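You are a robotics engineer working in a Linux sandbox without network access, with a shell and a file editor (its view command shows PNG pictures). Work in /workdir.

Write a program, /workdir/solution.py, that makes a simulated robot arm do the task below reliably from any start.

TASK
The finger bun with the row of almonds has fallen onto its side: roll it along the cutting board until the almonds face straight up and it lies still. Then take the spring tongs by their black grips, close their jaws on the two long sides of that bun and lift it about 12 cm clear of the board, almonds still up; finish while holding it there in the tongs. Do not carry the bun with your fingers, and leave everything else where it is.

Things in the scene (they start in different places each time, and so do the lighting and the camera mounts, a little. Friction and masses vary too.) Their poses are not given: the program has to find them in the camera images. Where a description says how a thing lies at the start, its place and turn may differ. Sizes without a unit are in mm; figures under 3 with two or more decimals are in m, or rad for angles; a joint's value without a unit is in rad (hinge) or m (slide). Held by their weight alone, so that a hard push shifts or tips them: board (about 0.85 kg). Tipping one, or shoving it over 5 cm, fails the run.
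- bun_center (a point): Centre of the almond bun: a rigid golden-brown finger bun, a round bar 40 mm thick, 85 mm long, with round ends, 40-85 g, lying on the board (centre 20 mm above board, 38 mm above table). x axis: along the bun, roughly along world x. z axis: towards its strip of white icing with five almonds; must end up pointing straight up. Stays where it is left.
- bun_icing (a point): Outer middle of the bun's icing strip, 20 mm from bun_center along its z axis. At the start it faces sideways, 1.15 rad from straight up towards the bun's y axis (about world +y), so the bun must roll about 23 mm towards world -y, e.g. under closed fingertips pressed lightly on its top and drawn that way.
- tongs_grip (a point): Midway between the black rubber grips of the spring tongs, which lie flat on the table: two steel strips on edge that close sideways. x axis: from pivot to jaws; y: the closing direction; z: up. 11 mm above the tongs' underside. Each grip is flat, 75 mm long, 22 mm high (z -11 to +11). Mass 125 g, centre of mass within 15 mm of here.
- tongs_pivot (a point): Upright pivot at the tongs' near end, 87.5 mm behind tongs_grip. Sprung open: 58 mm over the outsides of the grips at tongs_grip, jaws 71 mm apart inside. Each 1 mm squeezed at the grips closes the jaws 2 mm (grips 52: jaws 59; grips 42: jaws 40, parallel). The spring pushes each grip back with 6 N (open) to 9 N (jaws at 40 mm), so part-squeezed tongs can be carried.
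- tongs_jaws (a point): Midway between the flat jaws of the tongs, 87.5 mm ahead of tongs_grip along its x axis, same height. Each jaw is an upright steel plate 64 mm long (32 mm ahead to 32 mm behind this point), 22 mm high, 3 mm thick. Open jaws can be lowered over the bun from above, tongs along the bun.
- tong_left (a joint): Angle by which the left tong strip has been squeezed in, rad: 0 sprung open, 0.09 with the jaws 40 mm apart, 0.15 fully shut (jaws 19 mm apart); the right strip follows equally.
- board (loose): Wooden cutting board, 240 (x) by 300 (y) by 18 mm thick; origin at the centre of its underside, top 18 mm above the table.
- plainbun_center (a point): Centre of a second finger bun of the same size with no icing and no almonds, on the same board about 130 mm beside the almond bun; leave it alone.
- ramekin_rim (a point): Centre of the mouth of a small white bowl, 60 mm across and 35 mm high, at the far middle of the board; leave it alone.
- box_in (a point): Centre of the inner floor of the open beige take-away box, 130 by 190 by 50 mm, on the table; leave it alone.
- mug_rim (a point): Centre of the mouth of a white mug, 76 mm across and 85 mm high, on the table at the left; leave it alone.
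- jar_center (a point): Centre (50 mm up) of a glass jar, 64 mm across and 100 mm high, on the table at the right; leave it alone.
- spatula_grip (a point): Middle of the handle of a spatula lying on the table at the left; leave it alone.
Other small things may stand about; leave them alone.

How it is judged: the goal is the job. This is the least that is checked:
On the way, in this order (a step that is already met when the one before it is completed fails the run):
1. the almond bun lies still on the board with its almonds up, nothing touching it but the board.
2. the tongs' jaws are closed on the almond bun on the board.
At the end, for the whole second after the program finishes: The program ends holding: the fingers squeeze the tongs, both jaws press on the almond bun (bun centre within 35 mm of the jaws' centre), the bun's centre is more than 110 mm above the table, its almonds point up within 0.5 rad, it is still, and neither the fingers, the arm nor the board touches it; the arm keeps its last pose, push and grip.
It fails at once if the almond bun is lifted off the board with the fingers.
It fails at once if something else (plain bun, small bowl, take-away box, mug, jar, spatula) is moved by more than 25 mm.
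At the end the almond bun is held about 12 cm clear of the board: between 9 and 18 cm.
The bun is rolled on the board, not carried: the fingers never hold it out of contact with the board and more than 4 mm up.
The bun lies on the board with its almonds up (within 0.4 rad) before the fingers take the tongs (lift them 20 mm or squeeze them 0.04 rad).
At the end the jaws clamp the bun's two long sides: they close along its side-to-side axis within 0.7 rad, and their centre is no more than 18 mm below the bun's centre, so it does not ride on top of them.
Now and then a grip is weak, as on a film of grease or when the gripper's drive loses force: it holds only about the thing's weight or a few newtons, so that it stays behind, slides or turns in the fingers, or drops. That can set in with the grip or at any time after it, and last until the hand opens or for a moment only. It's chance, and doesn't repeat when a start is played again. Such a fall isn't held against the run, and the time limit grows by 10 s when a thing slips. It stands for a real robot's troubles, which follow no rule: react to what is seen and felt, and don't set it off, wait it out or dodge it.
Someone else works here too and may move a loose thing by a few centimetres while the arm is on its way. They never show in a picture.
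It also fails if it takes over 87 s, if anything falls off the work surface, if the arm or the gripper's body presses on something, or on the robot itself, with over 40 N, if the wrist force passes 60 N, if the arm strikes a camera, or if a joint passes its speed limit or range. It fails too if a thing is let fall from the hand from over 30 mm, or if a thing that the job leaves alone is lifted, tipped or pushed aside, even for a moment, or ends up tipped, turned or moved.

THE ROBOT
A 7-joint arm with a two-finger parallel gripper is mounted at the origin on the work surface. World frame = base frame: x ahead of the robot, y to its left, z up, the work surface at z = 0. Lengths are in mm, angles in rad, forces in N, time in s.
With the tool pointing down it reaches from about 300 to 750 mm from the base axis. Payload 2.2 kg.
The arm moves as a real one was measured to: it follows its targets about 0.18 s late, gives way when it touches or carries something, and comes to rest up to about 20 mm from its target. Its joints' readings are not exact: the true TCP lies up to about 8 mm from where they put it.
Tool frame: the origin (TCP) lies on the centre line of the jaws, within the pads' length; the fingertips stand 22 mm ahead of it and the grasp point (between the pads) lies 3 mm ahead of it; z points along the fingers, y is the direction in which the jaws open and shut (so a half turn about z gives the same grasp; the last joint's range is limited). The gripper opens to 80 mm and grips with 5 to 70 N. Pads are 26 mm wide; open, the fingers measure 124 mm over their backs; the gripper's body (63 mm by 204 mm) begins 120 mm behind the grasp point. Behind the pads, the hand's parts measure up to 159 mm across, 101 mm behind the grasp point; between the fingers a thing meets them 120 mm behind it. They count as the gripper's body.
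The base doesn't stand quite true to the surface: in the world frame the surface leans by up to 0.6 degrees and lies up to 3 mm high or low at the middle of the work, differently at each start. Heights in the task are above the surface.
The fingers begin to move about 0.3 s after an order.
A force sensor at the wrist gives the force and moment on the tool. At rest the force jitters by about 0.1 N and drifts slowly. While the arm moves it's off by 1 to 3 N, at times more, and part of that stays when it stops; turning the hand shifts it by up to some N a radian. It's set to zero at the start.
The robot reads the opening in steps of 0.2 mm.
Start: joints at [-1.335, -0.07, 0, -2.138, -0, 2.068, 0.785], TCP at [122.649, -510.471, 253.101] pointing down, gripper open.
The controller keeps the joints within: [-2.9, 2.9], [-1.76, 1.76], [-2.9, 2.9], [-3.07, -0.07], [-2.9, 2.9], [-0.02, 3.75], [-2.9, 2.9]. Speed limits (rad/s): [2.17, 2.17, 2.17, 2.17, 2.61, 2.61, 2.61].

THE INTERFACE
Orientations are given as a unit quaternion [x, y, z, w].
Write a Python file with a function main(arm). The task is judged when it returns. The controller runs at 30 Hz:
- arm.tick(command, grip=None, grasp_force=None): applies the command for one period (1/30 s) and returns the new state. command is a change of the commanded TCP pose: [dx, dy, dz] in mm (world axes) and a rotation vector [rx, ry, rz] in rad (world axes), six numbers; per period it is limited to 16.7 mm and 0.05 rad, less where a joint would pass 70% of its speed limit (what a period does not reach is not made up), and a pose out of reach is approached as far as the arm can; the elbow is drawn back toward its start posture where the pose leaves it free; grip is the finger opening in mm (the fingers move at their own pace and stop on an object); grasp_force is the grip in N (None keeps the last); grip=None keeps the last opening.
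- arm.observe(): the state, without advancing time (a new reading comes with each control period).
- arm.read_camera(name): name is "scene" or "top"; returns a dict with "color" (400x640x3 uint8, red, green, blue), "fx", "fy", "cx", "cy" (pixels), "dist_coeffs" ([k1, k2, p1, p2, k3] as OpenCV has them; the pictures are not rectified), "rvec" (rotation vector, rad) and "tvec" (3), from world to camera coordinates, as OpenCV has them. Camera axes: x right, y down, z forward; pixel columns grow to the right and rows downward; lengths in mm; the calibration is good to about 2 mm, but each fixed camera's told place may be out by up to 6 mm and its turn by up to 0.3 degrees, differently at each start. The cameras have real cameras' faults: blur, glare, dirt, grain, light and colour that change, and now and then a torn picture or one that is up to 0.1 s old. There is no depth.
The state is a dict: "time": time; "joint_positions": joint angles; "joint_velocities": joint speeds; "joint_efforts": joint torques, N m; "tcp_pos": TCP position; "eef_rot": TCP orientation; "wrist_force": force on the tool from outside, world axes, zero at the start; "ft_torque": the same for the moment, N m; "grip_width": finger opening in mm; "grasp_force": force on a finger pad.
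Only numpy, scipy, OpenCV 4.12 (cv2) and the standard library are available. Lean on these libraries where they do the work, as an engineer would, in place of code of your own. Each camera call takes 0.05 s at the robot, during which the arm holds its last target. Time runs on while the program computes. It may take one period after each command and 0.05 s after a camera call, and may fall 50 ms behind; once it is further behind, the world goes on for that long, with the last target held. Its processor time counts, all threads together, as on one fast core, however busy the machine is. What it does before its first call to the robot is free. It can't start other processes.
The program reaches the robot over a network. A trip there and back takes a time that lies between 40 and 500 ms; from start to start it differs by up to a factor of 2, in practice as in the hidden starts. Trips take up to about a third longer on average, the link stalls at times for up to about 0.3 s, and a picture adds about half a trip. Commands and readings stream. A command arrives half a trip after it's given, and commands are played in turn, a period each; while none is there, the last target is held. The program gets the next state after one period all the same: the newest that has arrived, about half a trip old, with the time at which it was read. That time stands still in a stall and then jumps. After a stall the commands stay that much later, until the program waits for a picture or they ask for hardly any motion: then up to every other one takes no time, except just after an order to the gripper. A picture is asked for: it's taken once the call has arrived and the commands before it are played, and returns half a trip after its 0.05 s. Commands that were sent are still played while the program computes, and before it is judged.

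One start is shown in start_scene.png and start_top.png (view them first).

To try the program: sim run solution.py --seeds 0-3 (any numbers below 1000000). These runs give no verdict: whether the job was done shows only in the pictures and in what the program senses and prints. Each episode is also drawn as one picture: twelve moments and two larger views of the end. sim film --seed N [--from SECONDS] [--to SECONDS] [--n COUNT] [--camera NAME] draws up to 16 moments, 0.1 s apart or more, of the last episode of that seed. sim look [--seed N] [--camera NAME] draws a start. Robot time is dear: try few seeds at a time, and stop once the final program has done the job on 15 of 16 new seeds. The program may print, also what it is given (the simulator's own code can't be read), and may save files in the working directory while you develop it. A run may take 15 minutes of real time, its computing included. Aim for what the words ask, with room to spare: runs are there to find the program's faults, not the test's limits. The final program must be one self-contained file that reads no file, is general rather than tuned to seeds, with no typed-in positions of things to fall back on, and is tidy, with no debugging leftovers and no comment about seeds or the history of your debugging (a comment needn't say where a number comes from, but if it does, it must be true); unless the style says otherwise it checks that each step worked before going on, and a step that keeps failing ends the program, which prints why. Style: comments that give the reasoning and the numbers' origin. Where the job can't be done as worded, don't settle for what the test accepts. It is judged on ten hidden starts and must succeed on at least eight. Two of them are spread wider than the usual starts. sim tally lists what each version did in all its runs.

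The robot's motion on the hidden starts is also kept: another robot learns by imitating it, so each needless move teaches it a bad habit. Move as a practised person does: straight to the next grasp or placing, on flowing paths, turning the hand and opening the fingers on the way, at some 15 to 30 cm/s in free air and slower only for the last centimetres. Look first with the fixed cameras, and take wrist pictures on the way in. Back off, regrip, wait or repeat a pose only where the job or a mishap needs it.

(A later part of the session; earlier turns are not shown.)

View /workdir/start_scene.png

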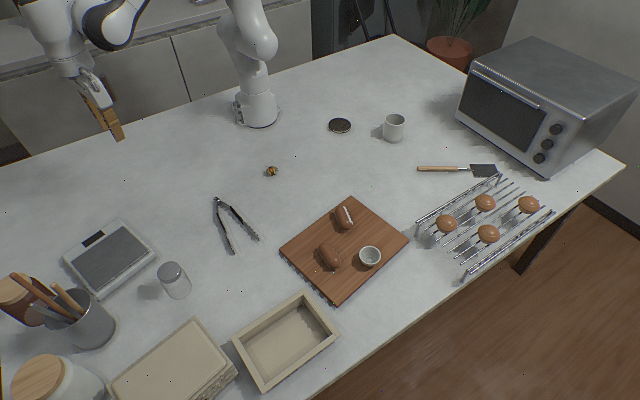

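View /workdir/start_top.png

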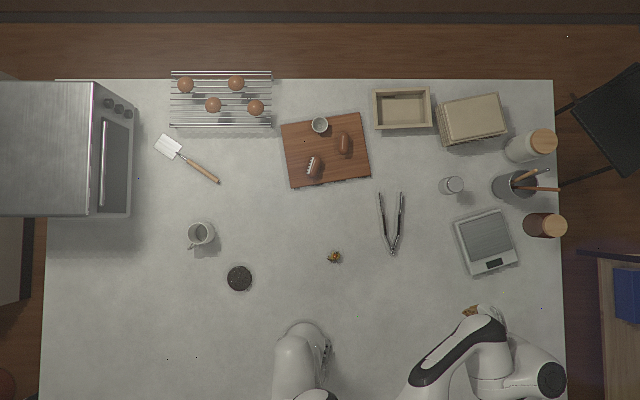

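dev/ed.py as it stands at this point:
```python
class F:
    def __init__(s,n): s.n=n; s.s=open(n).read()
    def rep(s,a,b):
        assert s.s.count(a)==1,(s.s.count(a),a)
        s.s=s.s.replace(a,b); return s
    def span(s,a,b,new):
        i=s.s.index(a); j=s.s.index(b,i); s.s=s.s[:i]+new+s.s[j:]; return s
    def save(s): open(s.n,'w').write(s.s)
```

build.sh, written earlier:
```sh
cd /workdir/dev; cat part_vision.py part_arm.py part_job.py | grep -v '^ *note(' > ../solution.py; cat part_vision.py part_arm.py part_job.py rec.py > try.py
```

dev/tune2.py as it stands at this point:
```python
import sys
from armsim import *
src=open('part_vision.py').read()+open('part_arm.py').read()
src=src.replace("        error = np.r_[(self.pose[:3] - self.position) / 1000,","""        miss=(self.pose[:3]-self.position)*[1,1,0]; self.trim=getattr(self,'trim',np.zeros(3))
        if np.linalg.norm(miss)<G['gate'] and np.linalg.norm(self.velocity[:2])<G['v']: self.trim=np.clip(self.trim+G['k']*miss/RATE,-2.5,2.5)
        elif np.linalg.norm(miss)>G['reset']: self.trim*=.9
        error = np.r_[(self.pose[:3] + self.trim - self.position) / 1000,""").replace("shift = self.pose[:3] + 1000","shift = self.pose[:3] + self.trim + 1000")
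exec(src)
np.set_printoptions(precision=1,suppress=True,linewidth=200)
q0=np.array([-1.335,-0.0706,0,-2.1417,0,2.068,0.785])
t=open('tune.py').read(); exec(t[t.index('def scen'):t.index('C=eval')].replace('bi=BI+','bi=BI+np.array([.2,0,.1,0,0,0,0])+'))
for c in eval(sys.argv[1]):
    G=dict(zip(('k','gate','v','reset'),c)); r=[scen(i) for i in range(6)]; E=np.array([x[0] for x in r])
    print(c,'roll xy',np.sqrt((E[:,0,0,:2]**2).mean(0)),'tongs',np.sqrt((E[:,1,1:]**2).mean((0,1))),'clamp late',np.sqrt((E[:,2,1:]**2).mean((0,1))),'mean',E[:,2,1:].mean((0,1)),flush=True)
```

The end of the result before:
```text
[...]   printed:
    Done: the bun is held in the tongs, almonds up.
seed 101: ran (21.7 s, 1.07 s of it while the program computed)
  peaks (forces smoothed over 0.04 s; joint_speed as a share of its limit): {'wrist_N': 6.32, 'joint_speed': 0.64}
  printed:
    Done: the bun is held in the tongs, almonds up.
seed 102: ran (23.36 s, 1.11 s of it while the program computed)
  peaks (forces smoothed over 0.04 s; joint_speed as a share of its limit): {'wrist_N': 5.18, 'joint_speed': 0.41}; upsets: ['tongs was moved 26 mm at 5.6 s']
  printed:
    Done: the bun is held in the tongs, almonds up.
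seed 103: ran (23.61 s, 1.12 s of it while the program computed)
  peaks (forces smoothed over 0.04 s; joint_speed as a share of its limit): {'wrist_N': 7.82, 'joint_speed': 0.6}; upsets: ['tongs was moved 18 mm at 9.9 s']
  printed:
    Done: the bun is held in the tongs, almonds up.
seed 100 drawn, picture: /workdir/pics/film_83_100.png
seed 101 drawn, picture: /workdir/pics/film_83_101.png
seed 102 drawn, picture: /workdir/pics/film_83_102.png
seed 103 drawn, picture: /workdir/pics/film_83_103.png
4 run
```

```bash
cd /workdir; cat > dev/ends.py <<'E'
import cv2,sys,glob,os,numpy as np
rows=[]
for s in sys.argv[1:]:
    f=max(glob.glob('/workdir/pics/film_*_%s.png'%s),key=os.path.getmtime); im=cv2.imread(f)
    a=im[675+40:675+260,170:390]; b=im[675+110:675+330,600+230:600+450]
    r=np.hstack([cv2.resize(x,None,fx=2.2,fy=2.2,interpolation=cv2.INTER_CUBIC) for x in (a,b)]); r=np.uint8(np.clip(r*(235/np.percentile(r,99)),0,255))
    cv2.putText(r,s,(5,25),0,.9,(0,255,255),2); rows.append(r)
if len(rows)%2: rows.append(rows[0]*0)
cv2.imwrite('/workdir/pics/a.png',np.vstack([np.hstack(rows[i:i+2]) for i in range(0,len(rows),2)]))
E
python3 dev/ends.py 100 101 102 103; sed -n 1,30p solution.py
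```

View /workdir/pics/a.png

```text
"""Roll the almond bun upright with the fingertips, then lift it with the spring tongs.

Both fixed cameras find things at the start. Camera and arm may disagree by more than the 10 mm of
clearance at the grips and at the jaws, so just before each contact the scene camera, which sees
past the arm, is compared with the fingers. Where the roll would leave no room for a jaw, the bun
is first slid aside on the board. Every step is checked; after a mishap the tongs are put down, the
scene is looked at again and the job goes on from there.

Lengths are in mm, angles in rad, forces in N. Match scores are at most 1; each threshold on one
lies between what true and false matches score in these cameras' pictures.
"""
import collections
import itertools

import cv2
import numpy as np
from scipy.optimize import least_squares
from scipy.spatial.transform import Rotation
from scipy.special import expit

# ---- Given in the task ----
BOARD_TOP, BOARD_HALF = 18.0, (120.0, 150.0)
BUN_R = 20.0
BUN_HALF = 22.5            # half the straight part: 85 / 2 - BUN_R
BUN_Z = BOARD_TOP + BUN_R
FALLEN_ROLL = 1.15
BOWL_R, BOWL_RIM_Z = 30.0, BOARD_TOP + 35.0
TONGS_HALF_HEIGHT = 11.0
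GRIP_TO_JAWS = 87.5        # the pivot lies as far behind the grips
JAW_HALF_LENGTH = 32.0
```

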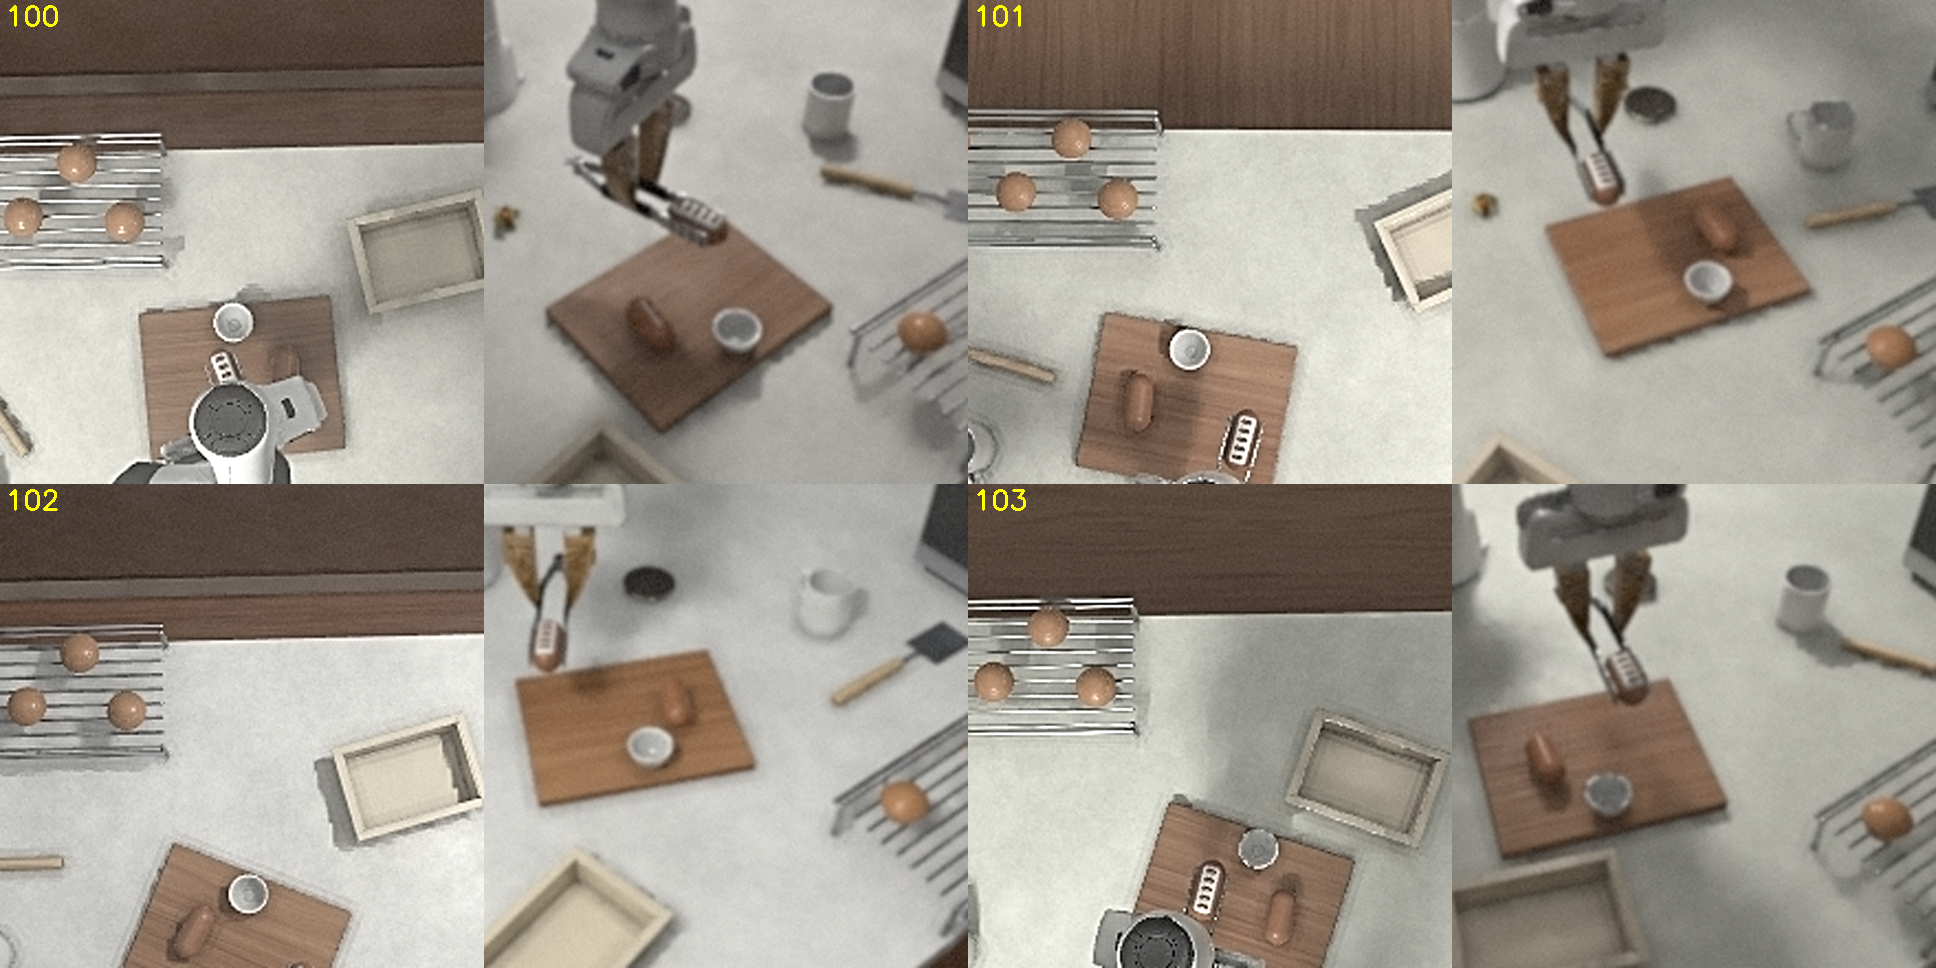

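```bash
cd /workdir/dev; python3 - <<'E'
from ed import F
F('part_vision.py').rep("lies between what true and false matches score in these cameras' pictures.","lies a little below the poorest true matches in practice pictures from these cameras.").save()
E
sh build.sh; cd ..; sed -i 's/675+40:675+260/675+120:675+340/; s/675+110:675+330,600+230:600+450/675+100:675+320,600+200:600+420/' dev/ends.py; sim run solution.py --seeds 104-109; python3 dev/ends.py 104 105 106 107 108 109
```

View /workdir/pics/a.png

```text
seed 104: ran (20.97 s, 1.12 s of it while the program computed)
  peaks (forces smoothed over 0.04 s; joint_speed as a share of its limit): {'wrist_N': 4.93, 'joint_speed': 0.34}
  printed:
    Done: the bun is held in the tongs, almonds up.
seed 105: ran (20.83 s, 1.07 s of it while the program computed)
  peaks (forces smoothed over 0.04 s; joint_speed as a share of its limit): {'wrist_N': 5.31, 'joint_speed': 0.4}; upsets: ['tongs was moved 29 mm at 2.9 s']
  printed:
    Done: the bun is held in the tongs, almonds up.
seed 106: ran (23.09 s, 1.07 s of it while the program computed)
  peaks (forces smoothed over 0.04 s; joint_speed as a share of its limit): {'wrist_N': 4.91, 'joint_speed': 0.34}
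  printed:
    Done: the bun is held in the tongs, almonds up.
seed 107: ran (20.41 s, 1.06 s of it while the program computed)
  peaks (forces smoothed over 0.04 s; joint_speed as a share of its limit): {'wrist_N': 4.91, 'joint_speed': 0.4}
  printed:
    Done: the bun is held in the tongs, almonds up.
seed 108: ran (21.34 s, 1.07 s of it while the program computed)
  peaks (forces smoothed over 0.04 s; joint_speed as a share of its limit): {'wrist_N': 6.62, 'joint_speed': 0.66}; upsets: ['tongs was moved 27 mm at 2.6 s']
  printed:
    Done: the bun is held in the tongs, almonds up.
seed 109: ran (23.05 s, 1.02 s of it while the program computed)
  peaks (forces smoothed over 0.04 s; joint_speed as a share of its limit): {'wrist_N': 5.31, 'joint_speed': 0.38}
  printed:
    Done: the bun is held in the tongs, almonds up.
seed 104 drawn, picture: /workdir/pics/film_89_104.png
seed 105 drawn, picture: /workdir/pics/film_89_105.png
seed 106 drawn, picture: /workdir/pics/film_89_106.png
seed 107 drawn, picture: /workdir/pics/film_89_107.png
seed 108 drawn, picture: /workdir/pics/film_89_108.png
seed 109 drawn, picture: /workdir/pics/film_89_109.png
6 run
```

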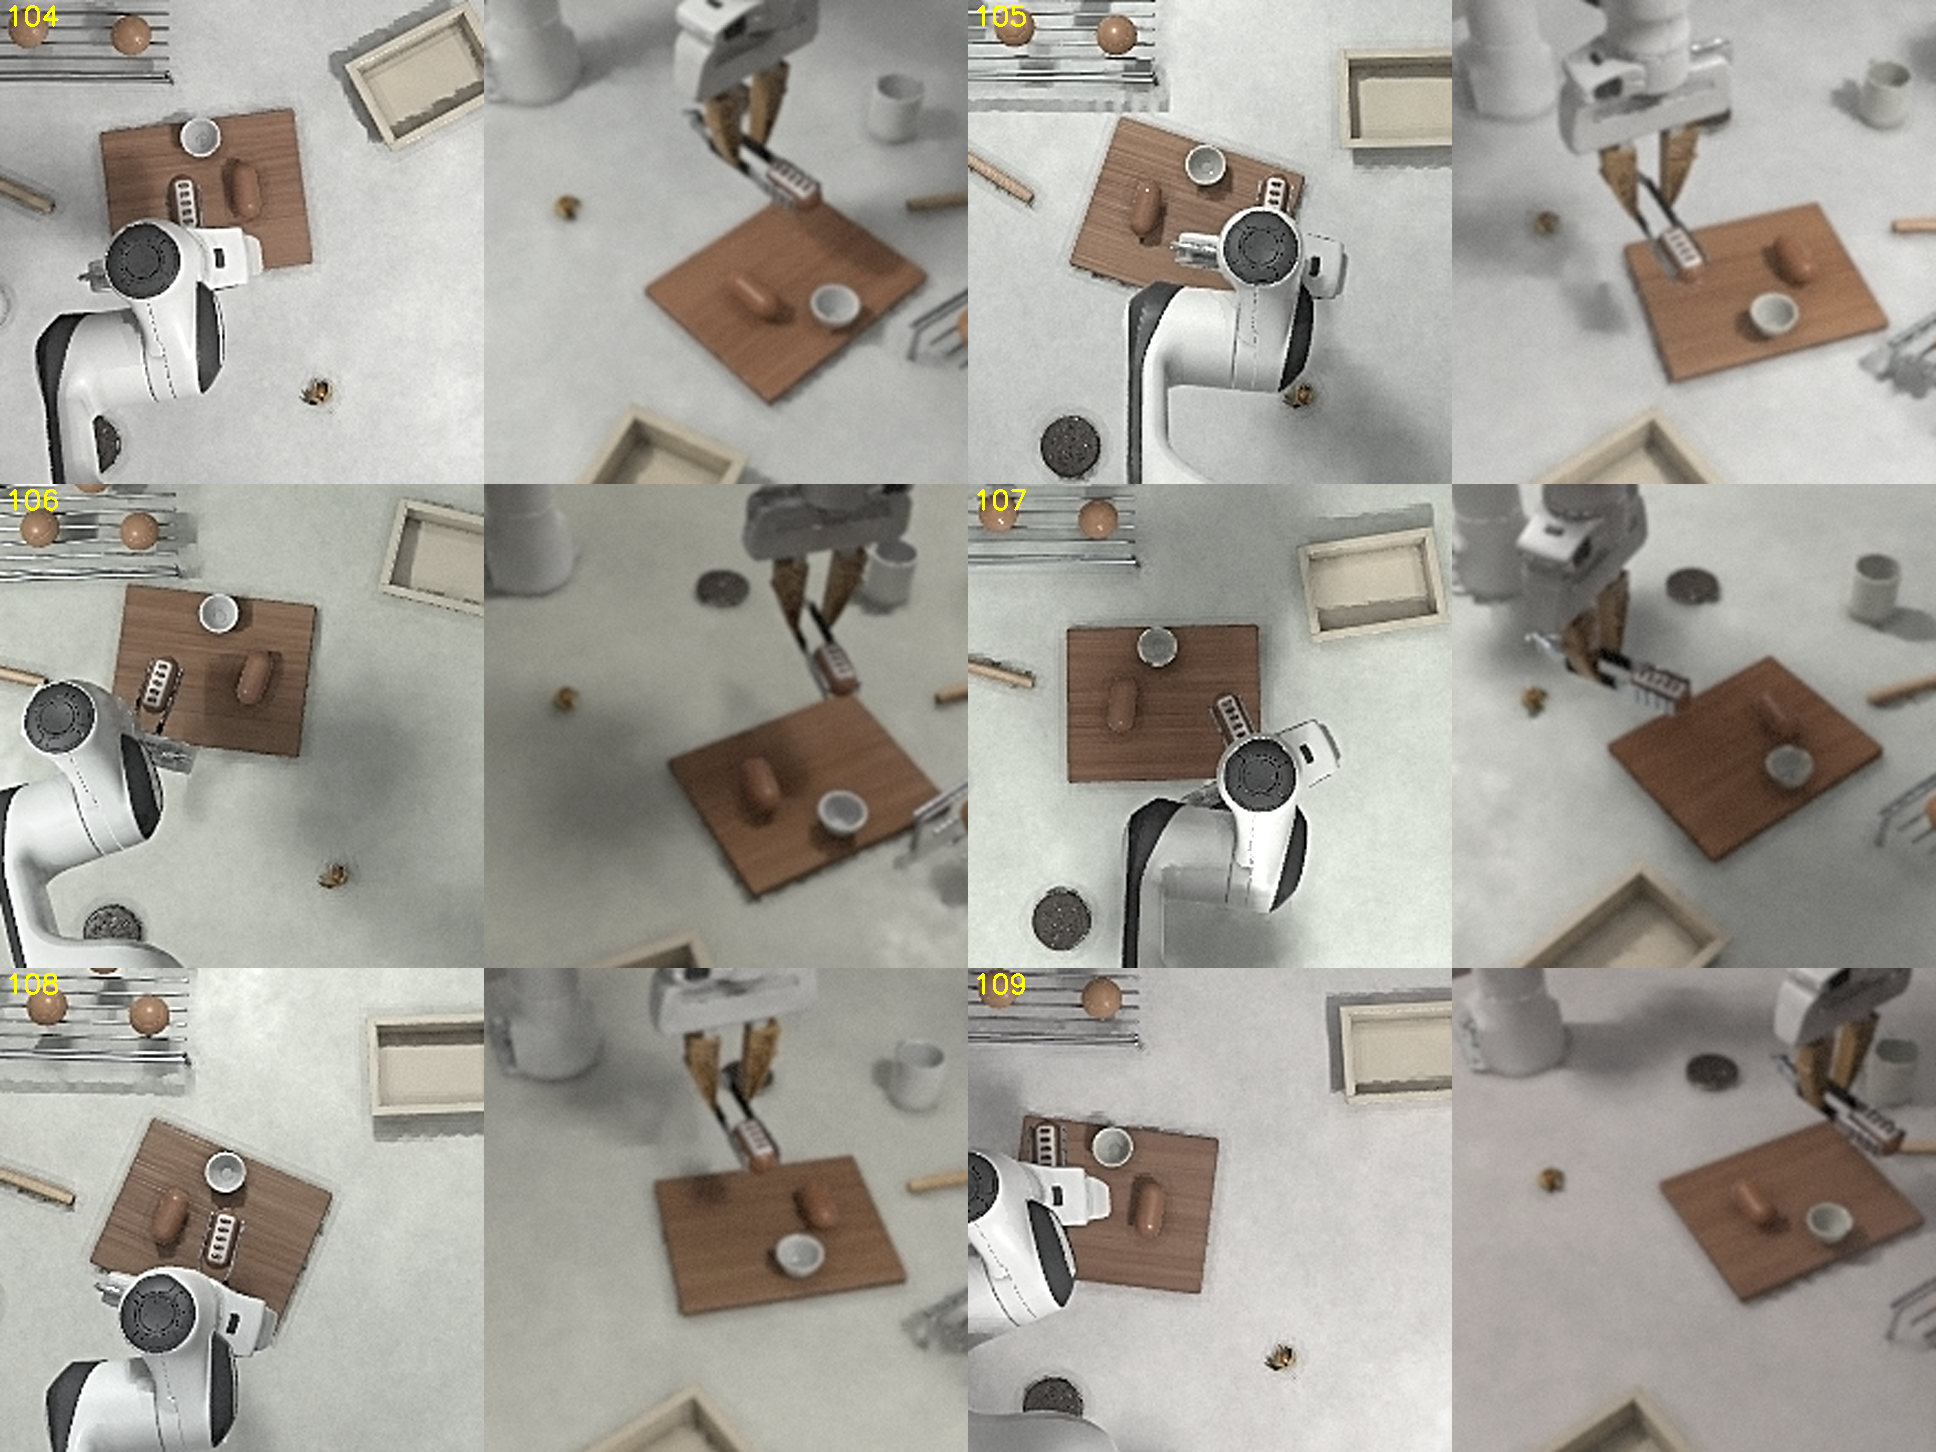

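```bash
cd /workdir; sim run solution.py --seeds 110-115; python3 dev/ends.py 110 111 112 113 114 115; sim tally
```

View /workdir/pics/a.png

```text
seed 110: ran (22.1 s, 1.11 s of it while the program computed)
  peaks (forces smoothed over 0.04 s; joint_speed as a share of its limit): {'wrist_N': 5.3, 'joint_speed': 0.64}
  printed:
    Done: the bun is held in the tongs, almonds up.
seed 111: ran (22.43 s, 1.13 s of it while the program computed)
  peaks (forces smoothed over 0.04 s; joint_speed as a share of its limit): {'wrist_N': 5.12, 'joint_speed': 0.41}
  printed:
    Done: the bun is held in the tongs, almonds up.
seed 112: ran (24.53 s, 1.04 s of it while the program computed)
  peaks (forces smoothed over 0.04 s; joint_speed as a share of its limit): {'wrist_N': 4.72, 'joint_speed': 0.39}
  printed:
    Done: the bun is held in the tongs, almonds up.
seed 113: ran (21.19 s, 1.02 s of it while the program computed)
  peaks (forces smoothed over 0.04 s; joint_speed as a share of its limit): {'wrist_N': 5.84, 'joint_speed': 0.37}
  printed:
    Done: the bun is held in the tongs, almonds up.
seed 114: ran (22.7 s, 1.02 s of it while the program computed)
  peaks (forces smoothed over 0.04 s; joint_speed as a share of its limit): {'wrist_N': 7.2, 'joint_speed': 0.38}
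  printed:
    Done: the bun is held in the tongs, almonds up.
seed 115: ran (21.04 s, 1.09 s of it while the program computed)
  peaks (forces smoothed over 0.04 s; joint_speed as a share of its limit): {'wrist_N': 5.17, 'joint_speed': 0.37}
  printed:
    Done: the bun is held in the tongs, almonds up.
seed 110 drawn, picture: /workdir/pics/film_95_110.png
seed 111 drawn, picture: /workdir/pics/film_95_111.png
seed 112 drawn, picture: /workdir/pics/film_95_112.png
seed 113 drawn, picture: /workdir/pics/film_95_113.png
seed 114 drawn, picture: /workdir/pics/film_95_114.png
seed 115 drawn, picture: /workdir/pics/film_95_115.png
6 run
versions 1-12: 64 runs
version 13, dev/exp.py: 3 runs, on seeds 12,58,62; peak wrist force 6 N, highest fall 0 mm, largest shift of a thing to be left alone 0 mm
version 14, dev/exp.py: 4 runs, on seeds 14,39,62,69; peak wrist force 6 N, highest fall 0 mm, largest shift of a thing to be left alone 0 mm
version 15, dev/f_drop.py: 1 runs, on seeds 22; peak wrist force 7 N, highest fall 0 mm, largest shift of a thing to be left alone 0 mm
version 16, dev/f_stay.py: 1 runs, on seeds 23; peak wrist force 7 N, highest fall 0 mm, largest shift of a thing to be left alone 0 mm
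version 17, dev/f_sag.py: 1 runs, on seeds 24; peak wrist force 5 N, highest fall 0 mm, largest shift of a thing to be left alone 0 mm
version 18, dev/f_drop.py: 1 runs, on seeds 22; peak wrist force 7 N, highest fall 136 mm, largest shift of a thing to be left alone 0 mm
version 19, dev/f_dropall.py: 1 runs, on seeds 25; peak wrist force 5 N, highest fall 105 mm, largest shift of a thing to be left alone 0 mm
version 20, dev/f_drop.py: 1 runs, on seeds 22; peak wrist force 10 N, highest fall 142 mm, largest shift of a thing to be left alone 4 mm
version 21, dev/f_dropall.py: 1 runs, on seeds 25; peak wrist force 6 N, highest fall 102 mm, largest shift of a thing to be left alone 0 mm
version 22, dev/f_drop.py: 1 runs, on seeds 22; peak wrist force 11 N, highest fall 142 mm, largest shift of a thing to be left alone 6 mm
version 23, solution.py: 4 runs, on seeds 100-103; peak wrist force 8 N, highest fall 0 mm, largest shift of a thing to be left alone 0 mm
version 24, solution.py as it stands: 12 runs, on seeds 104-115; peak wrist force 7 N, highest fall 0 mm, largest shift of a thing to be left alone 0 mm
```

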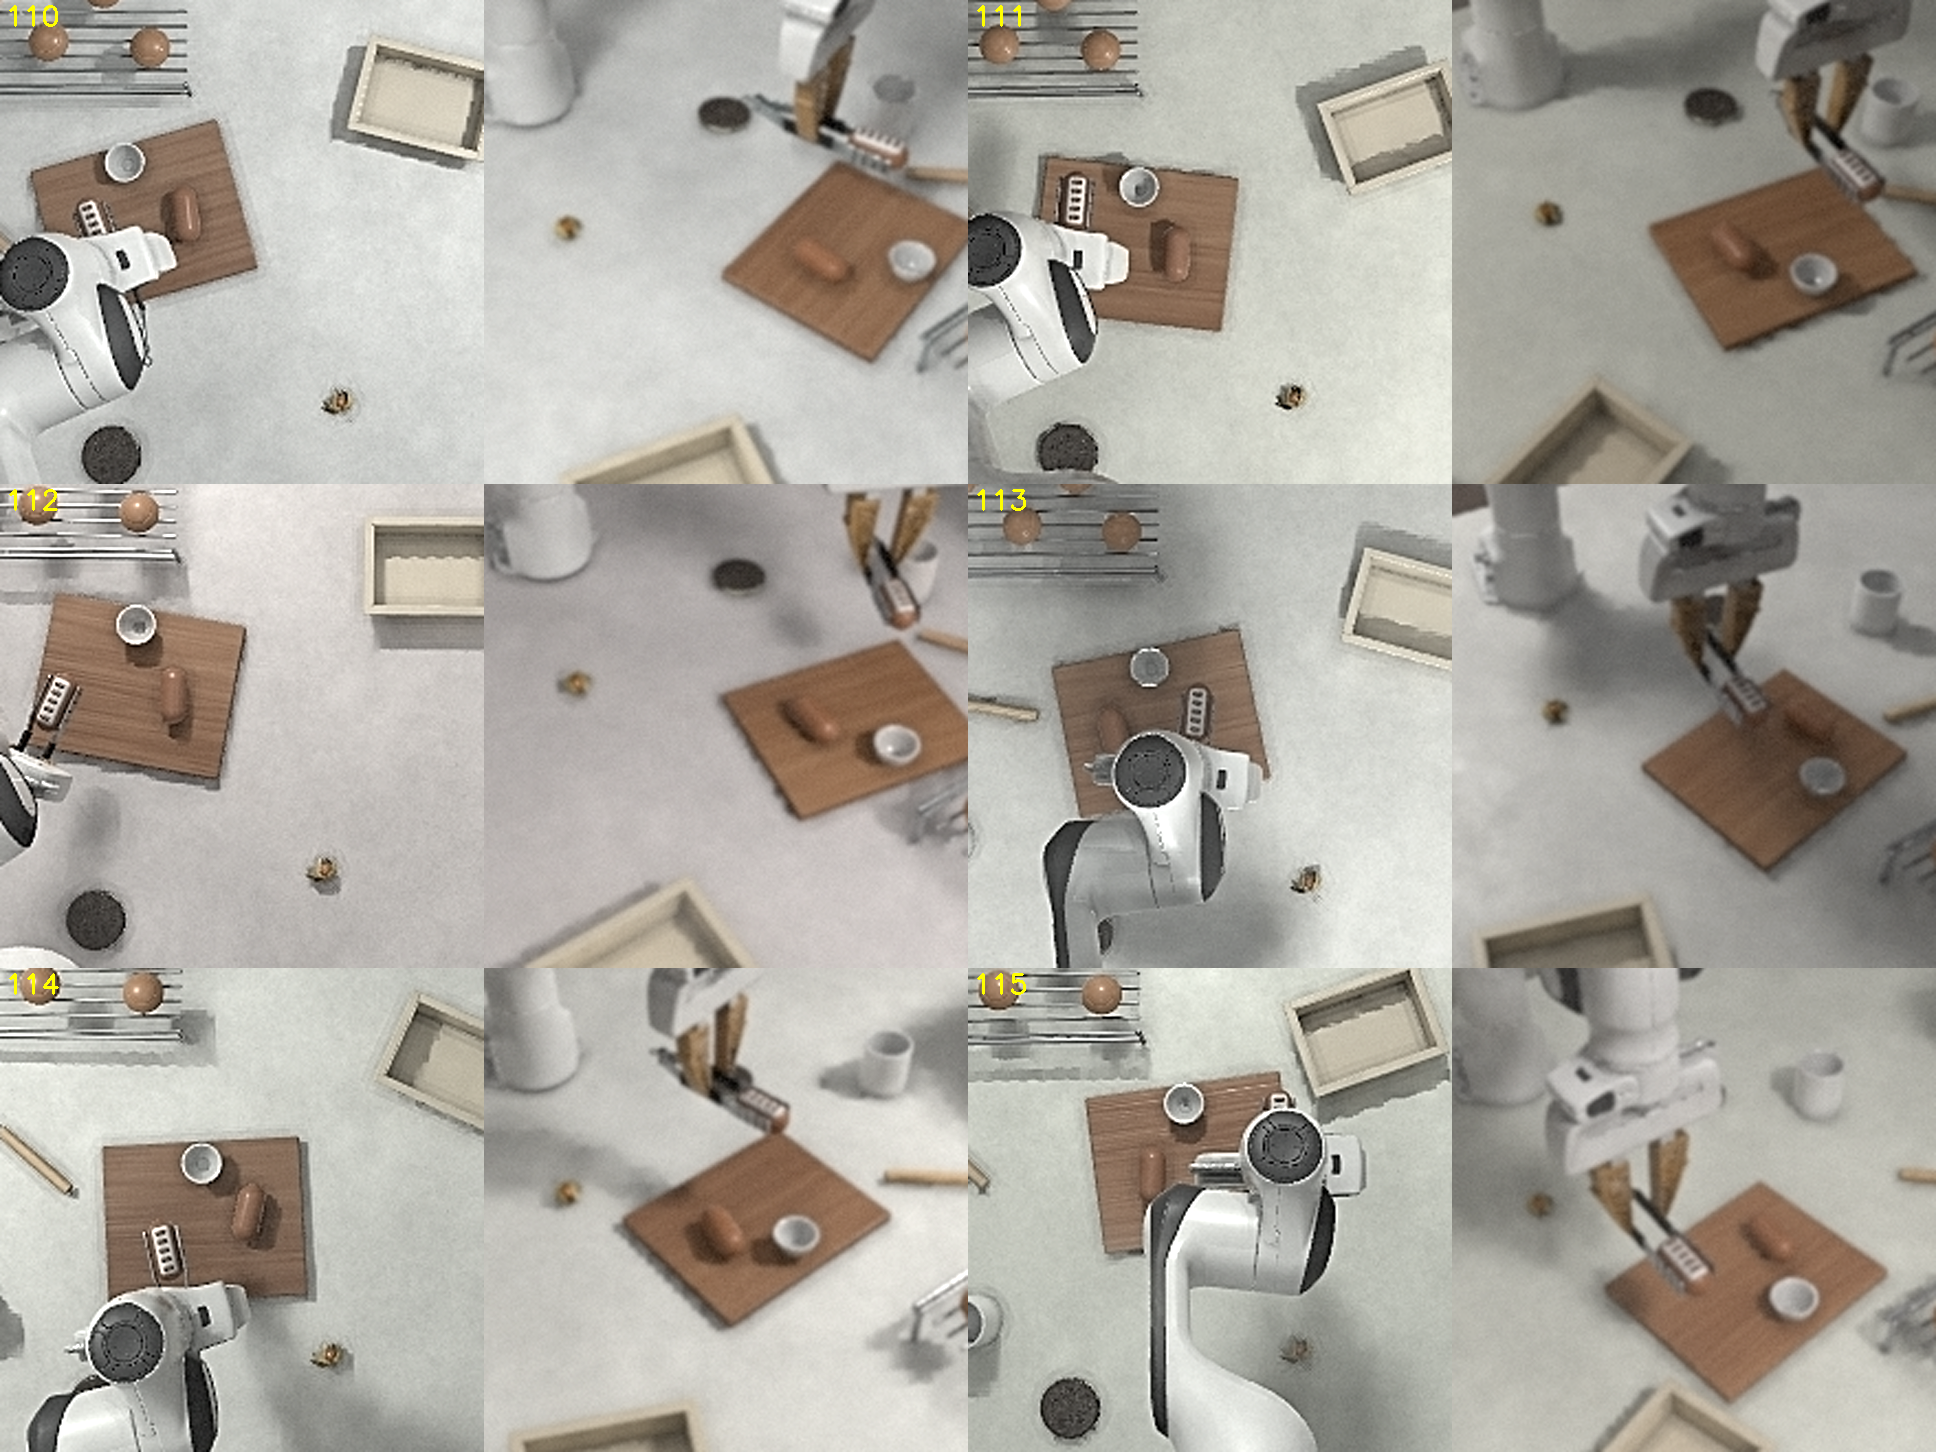

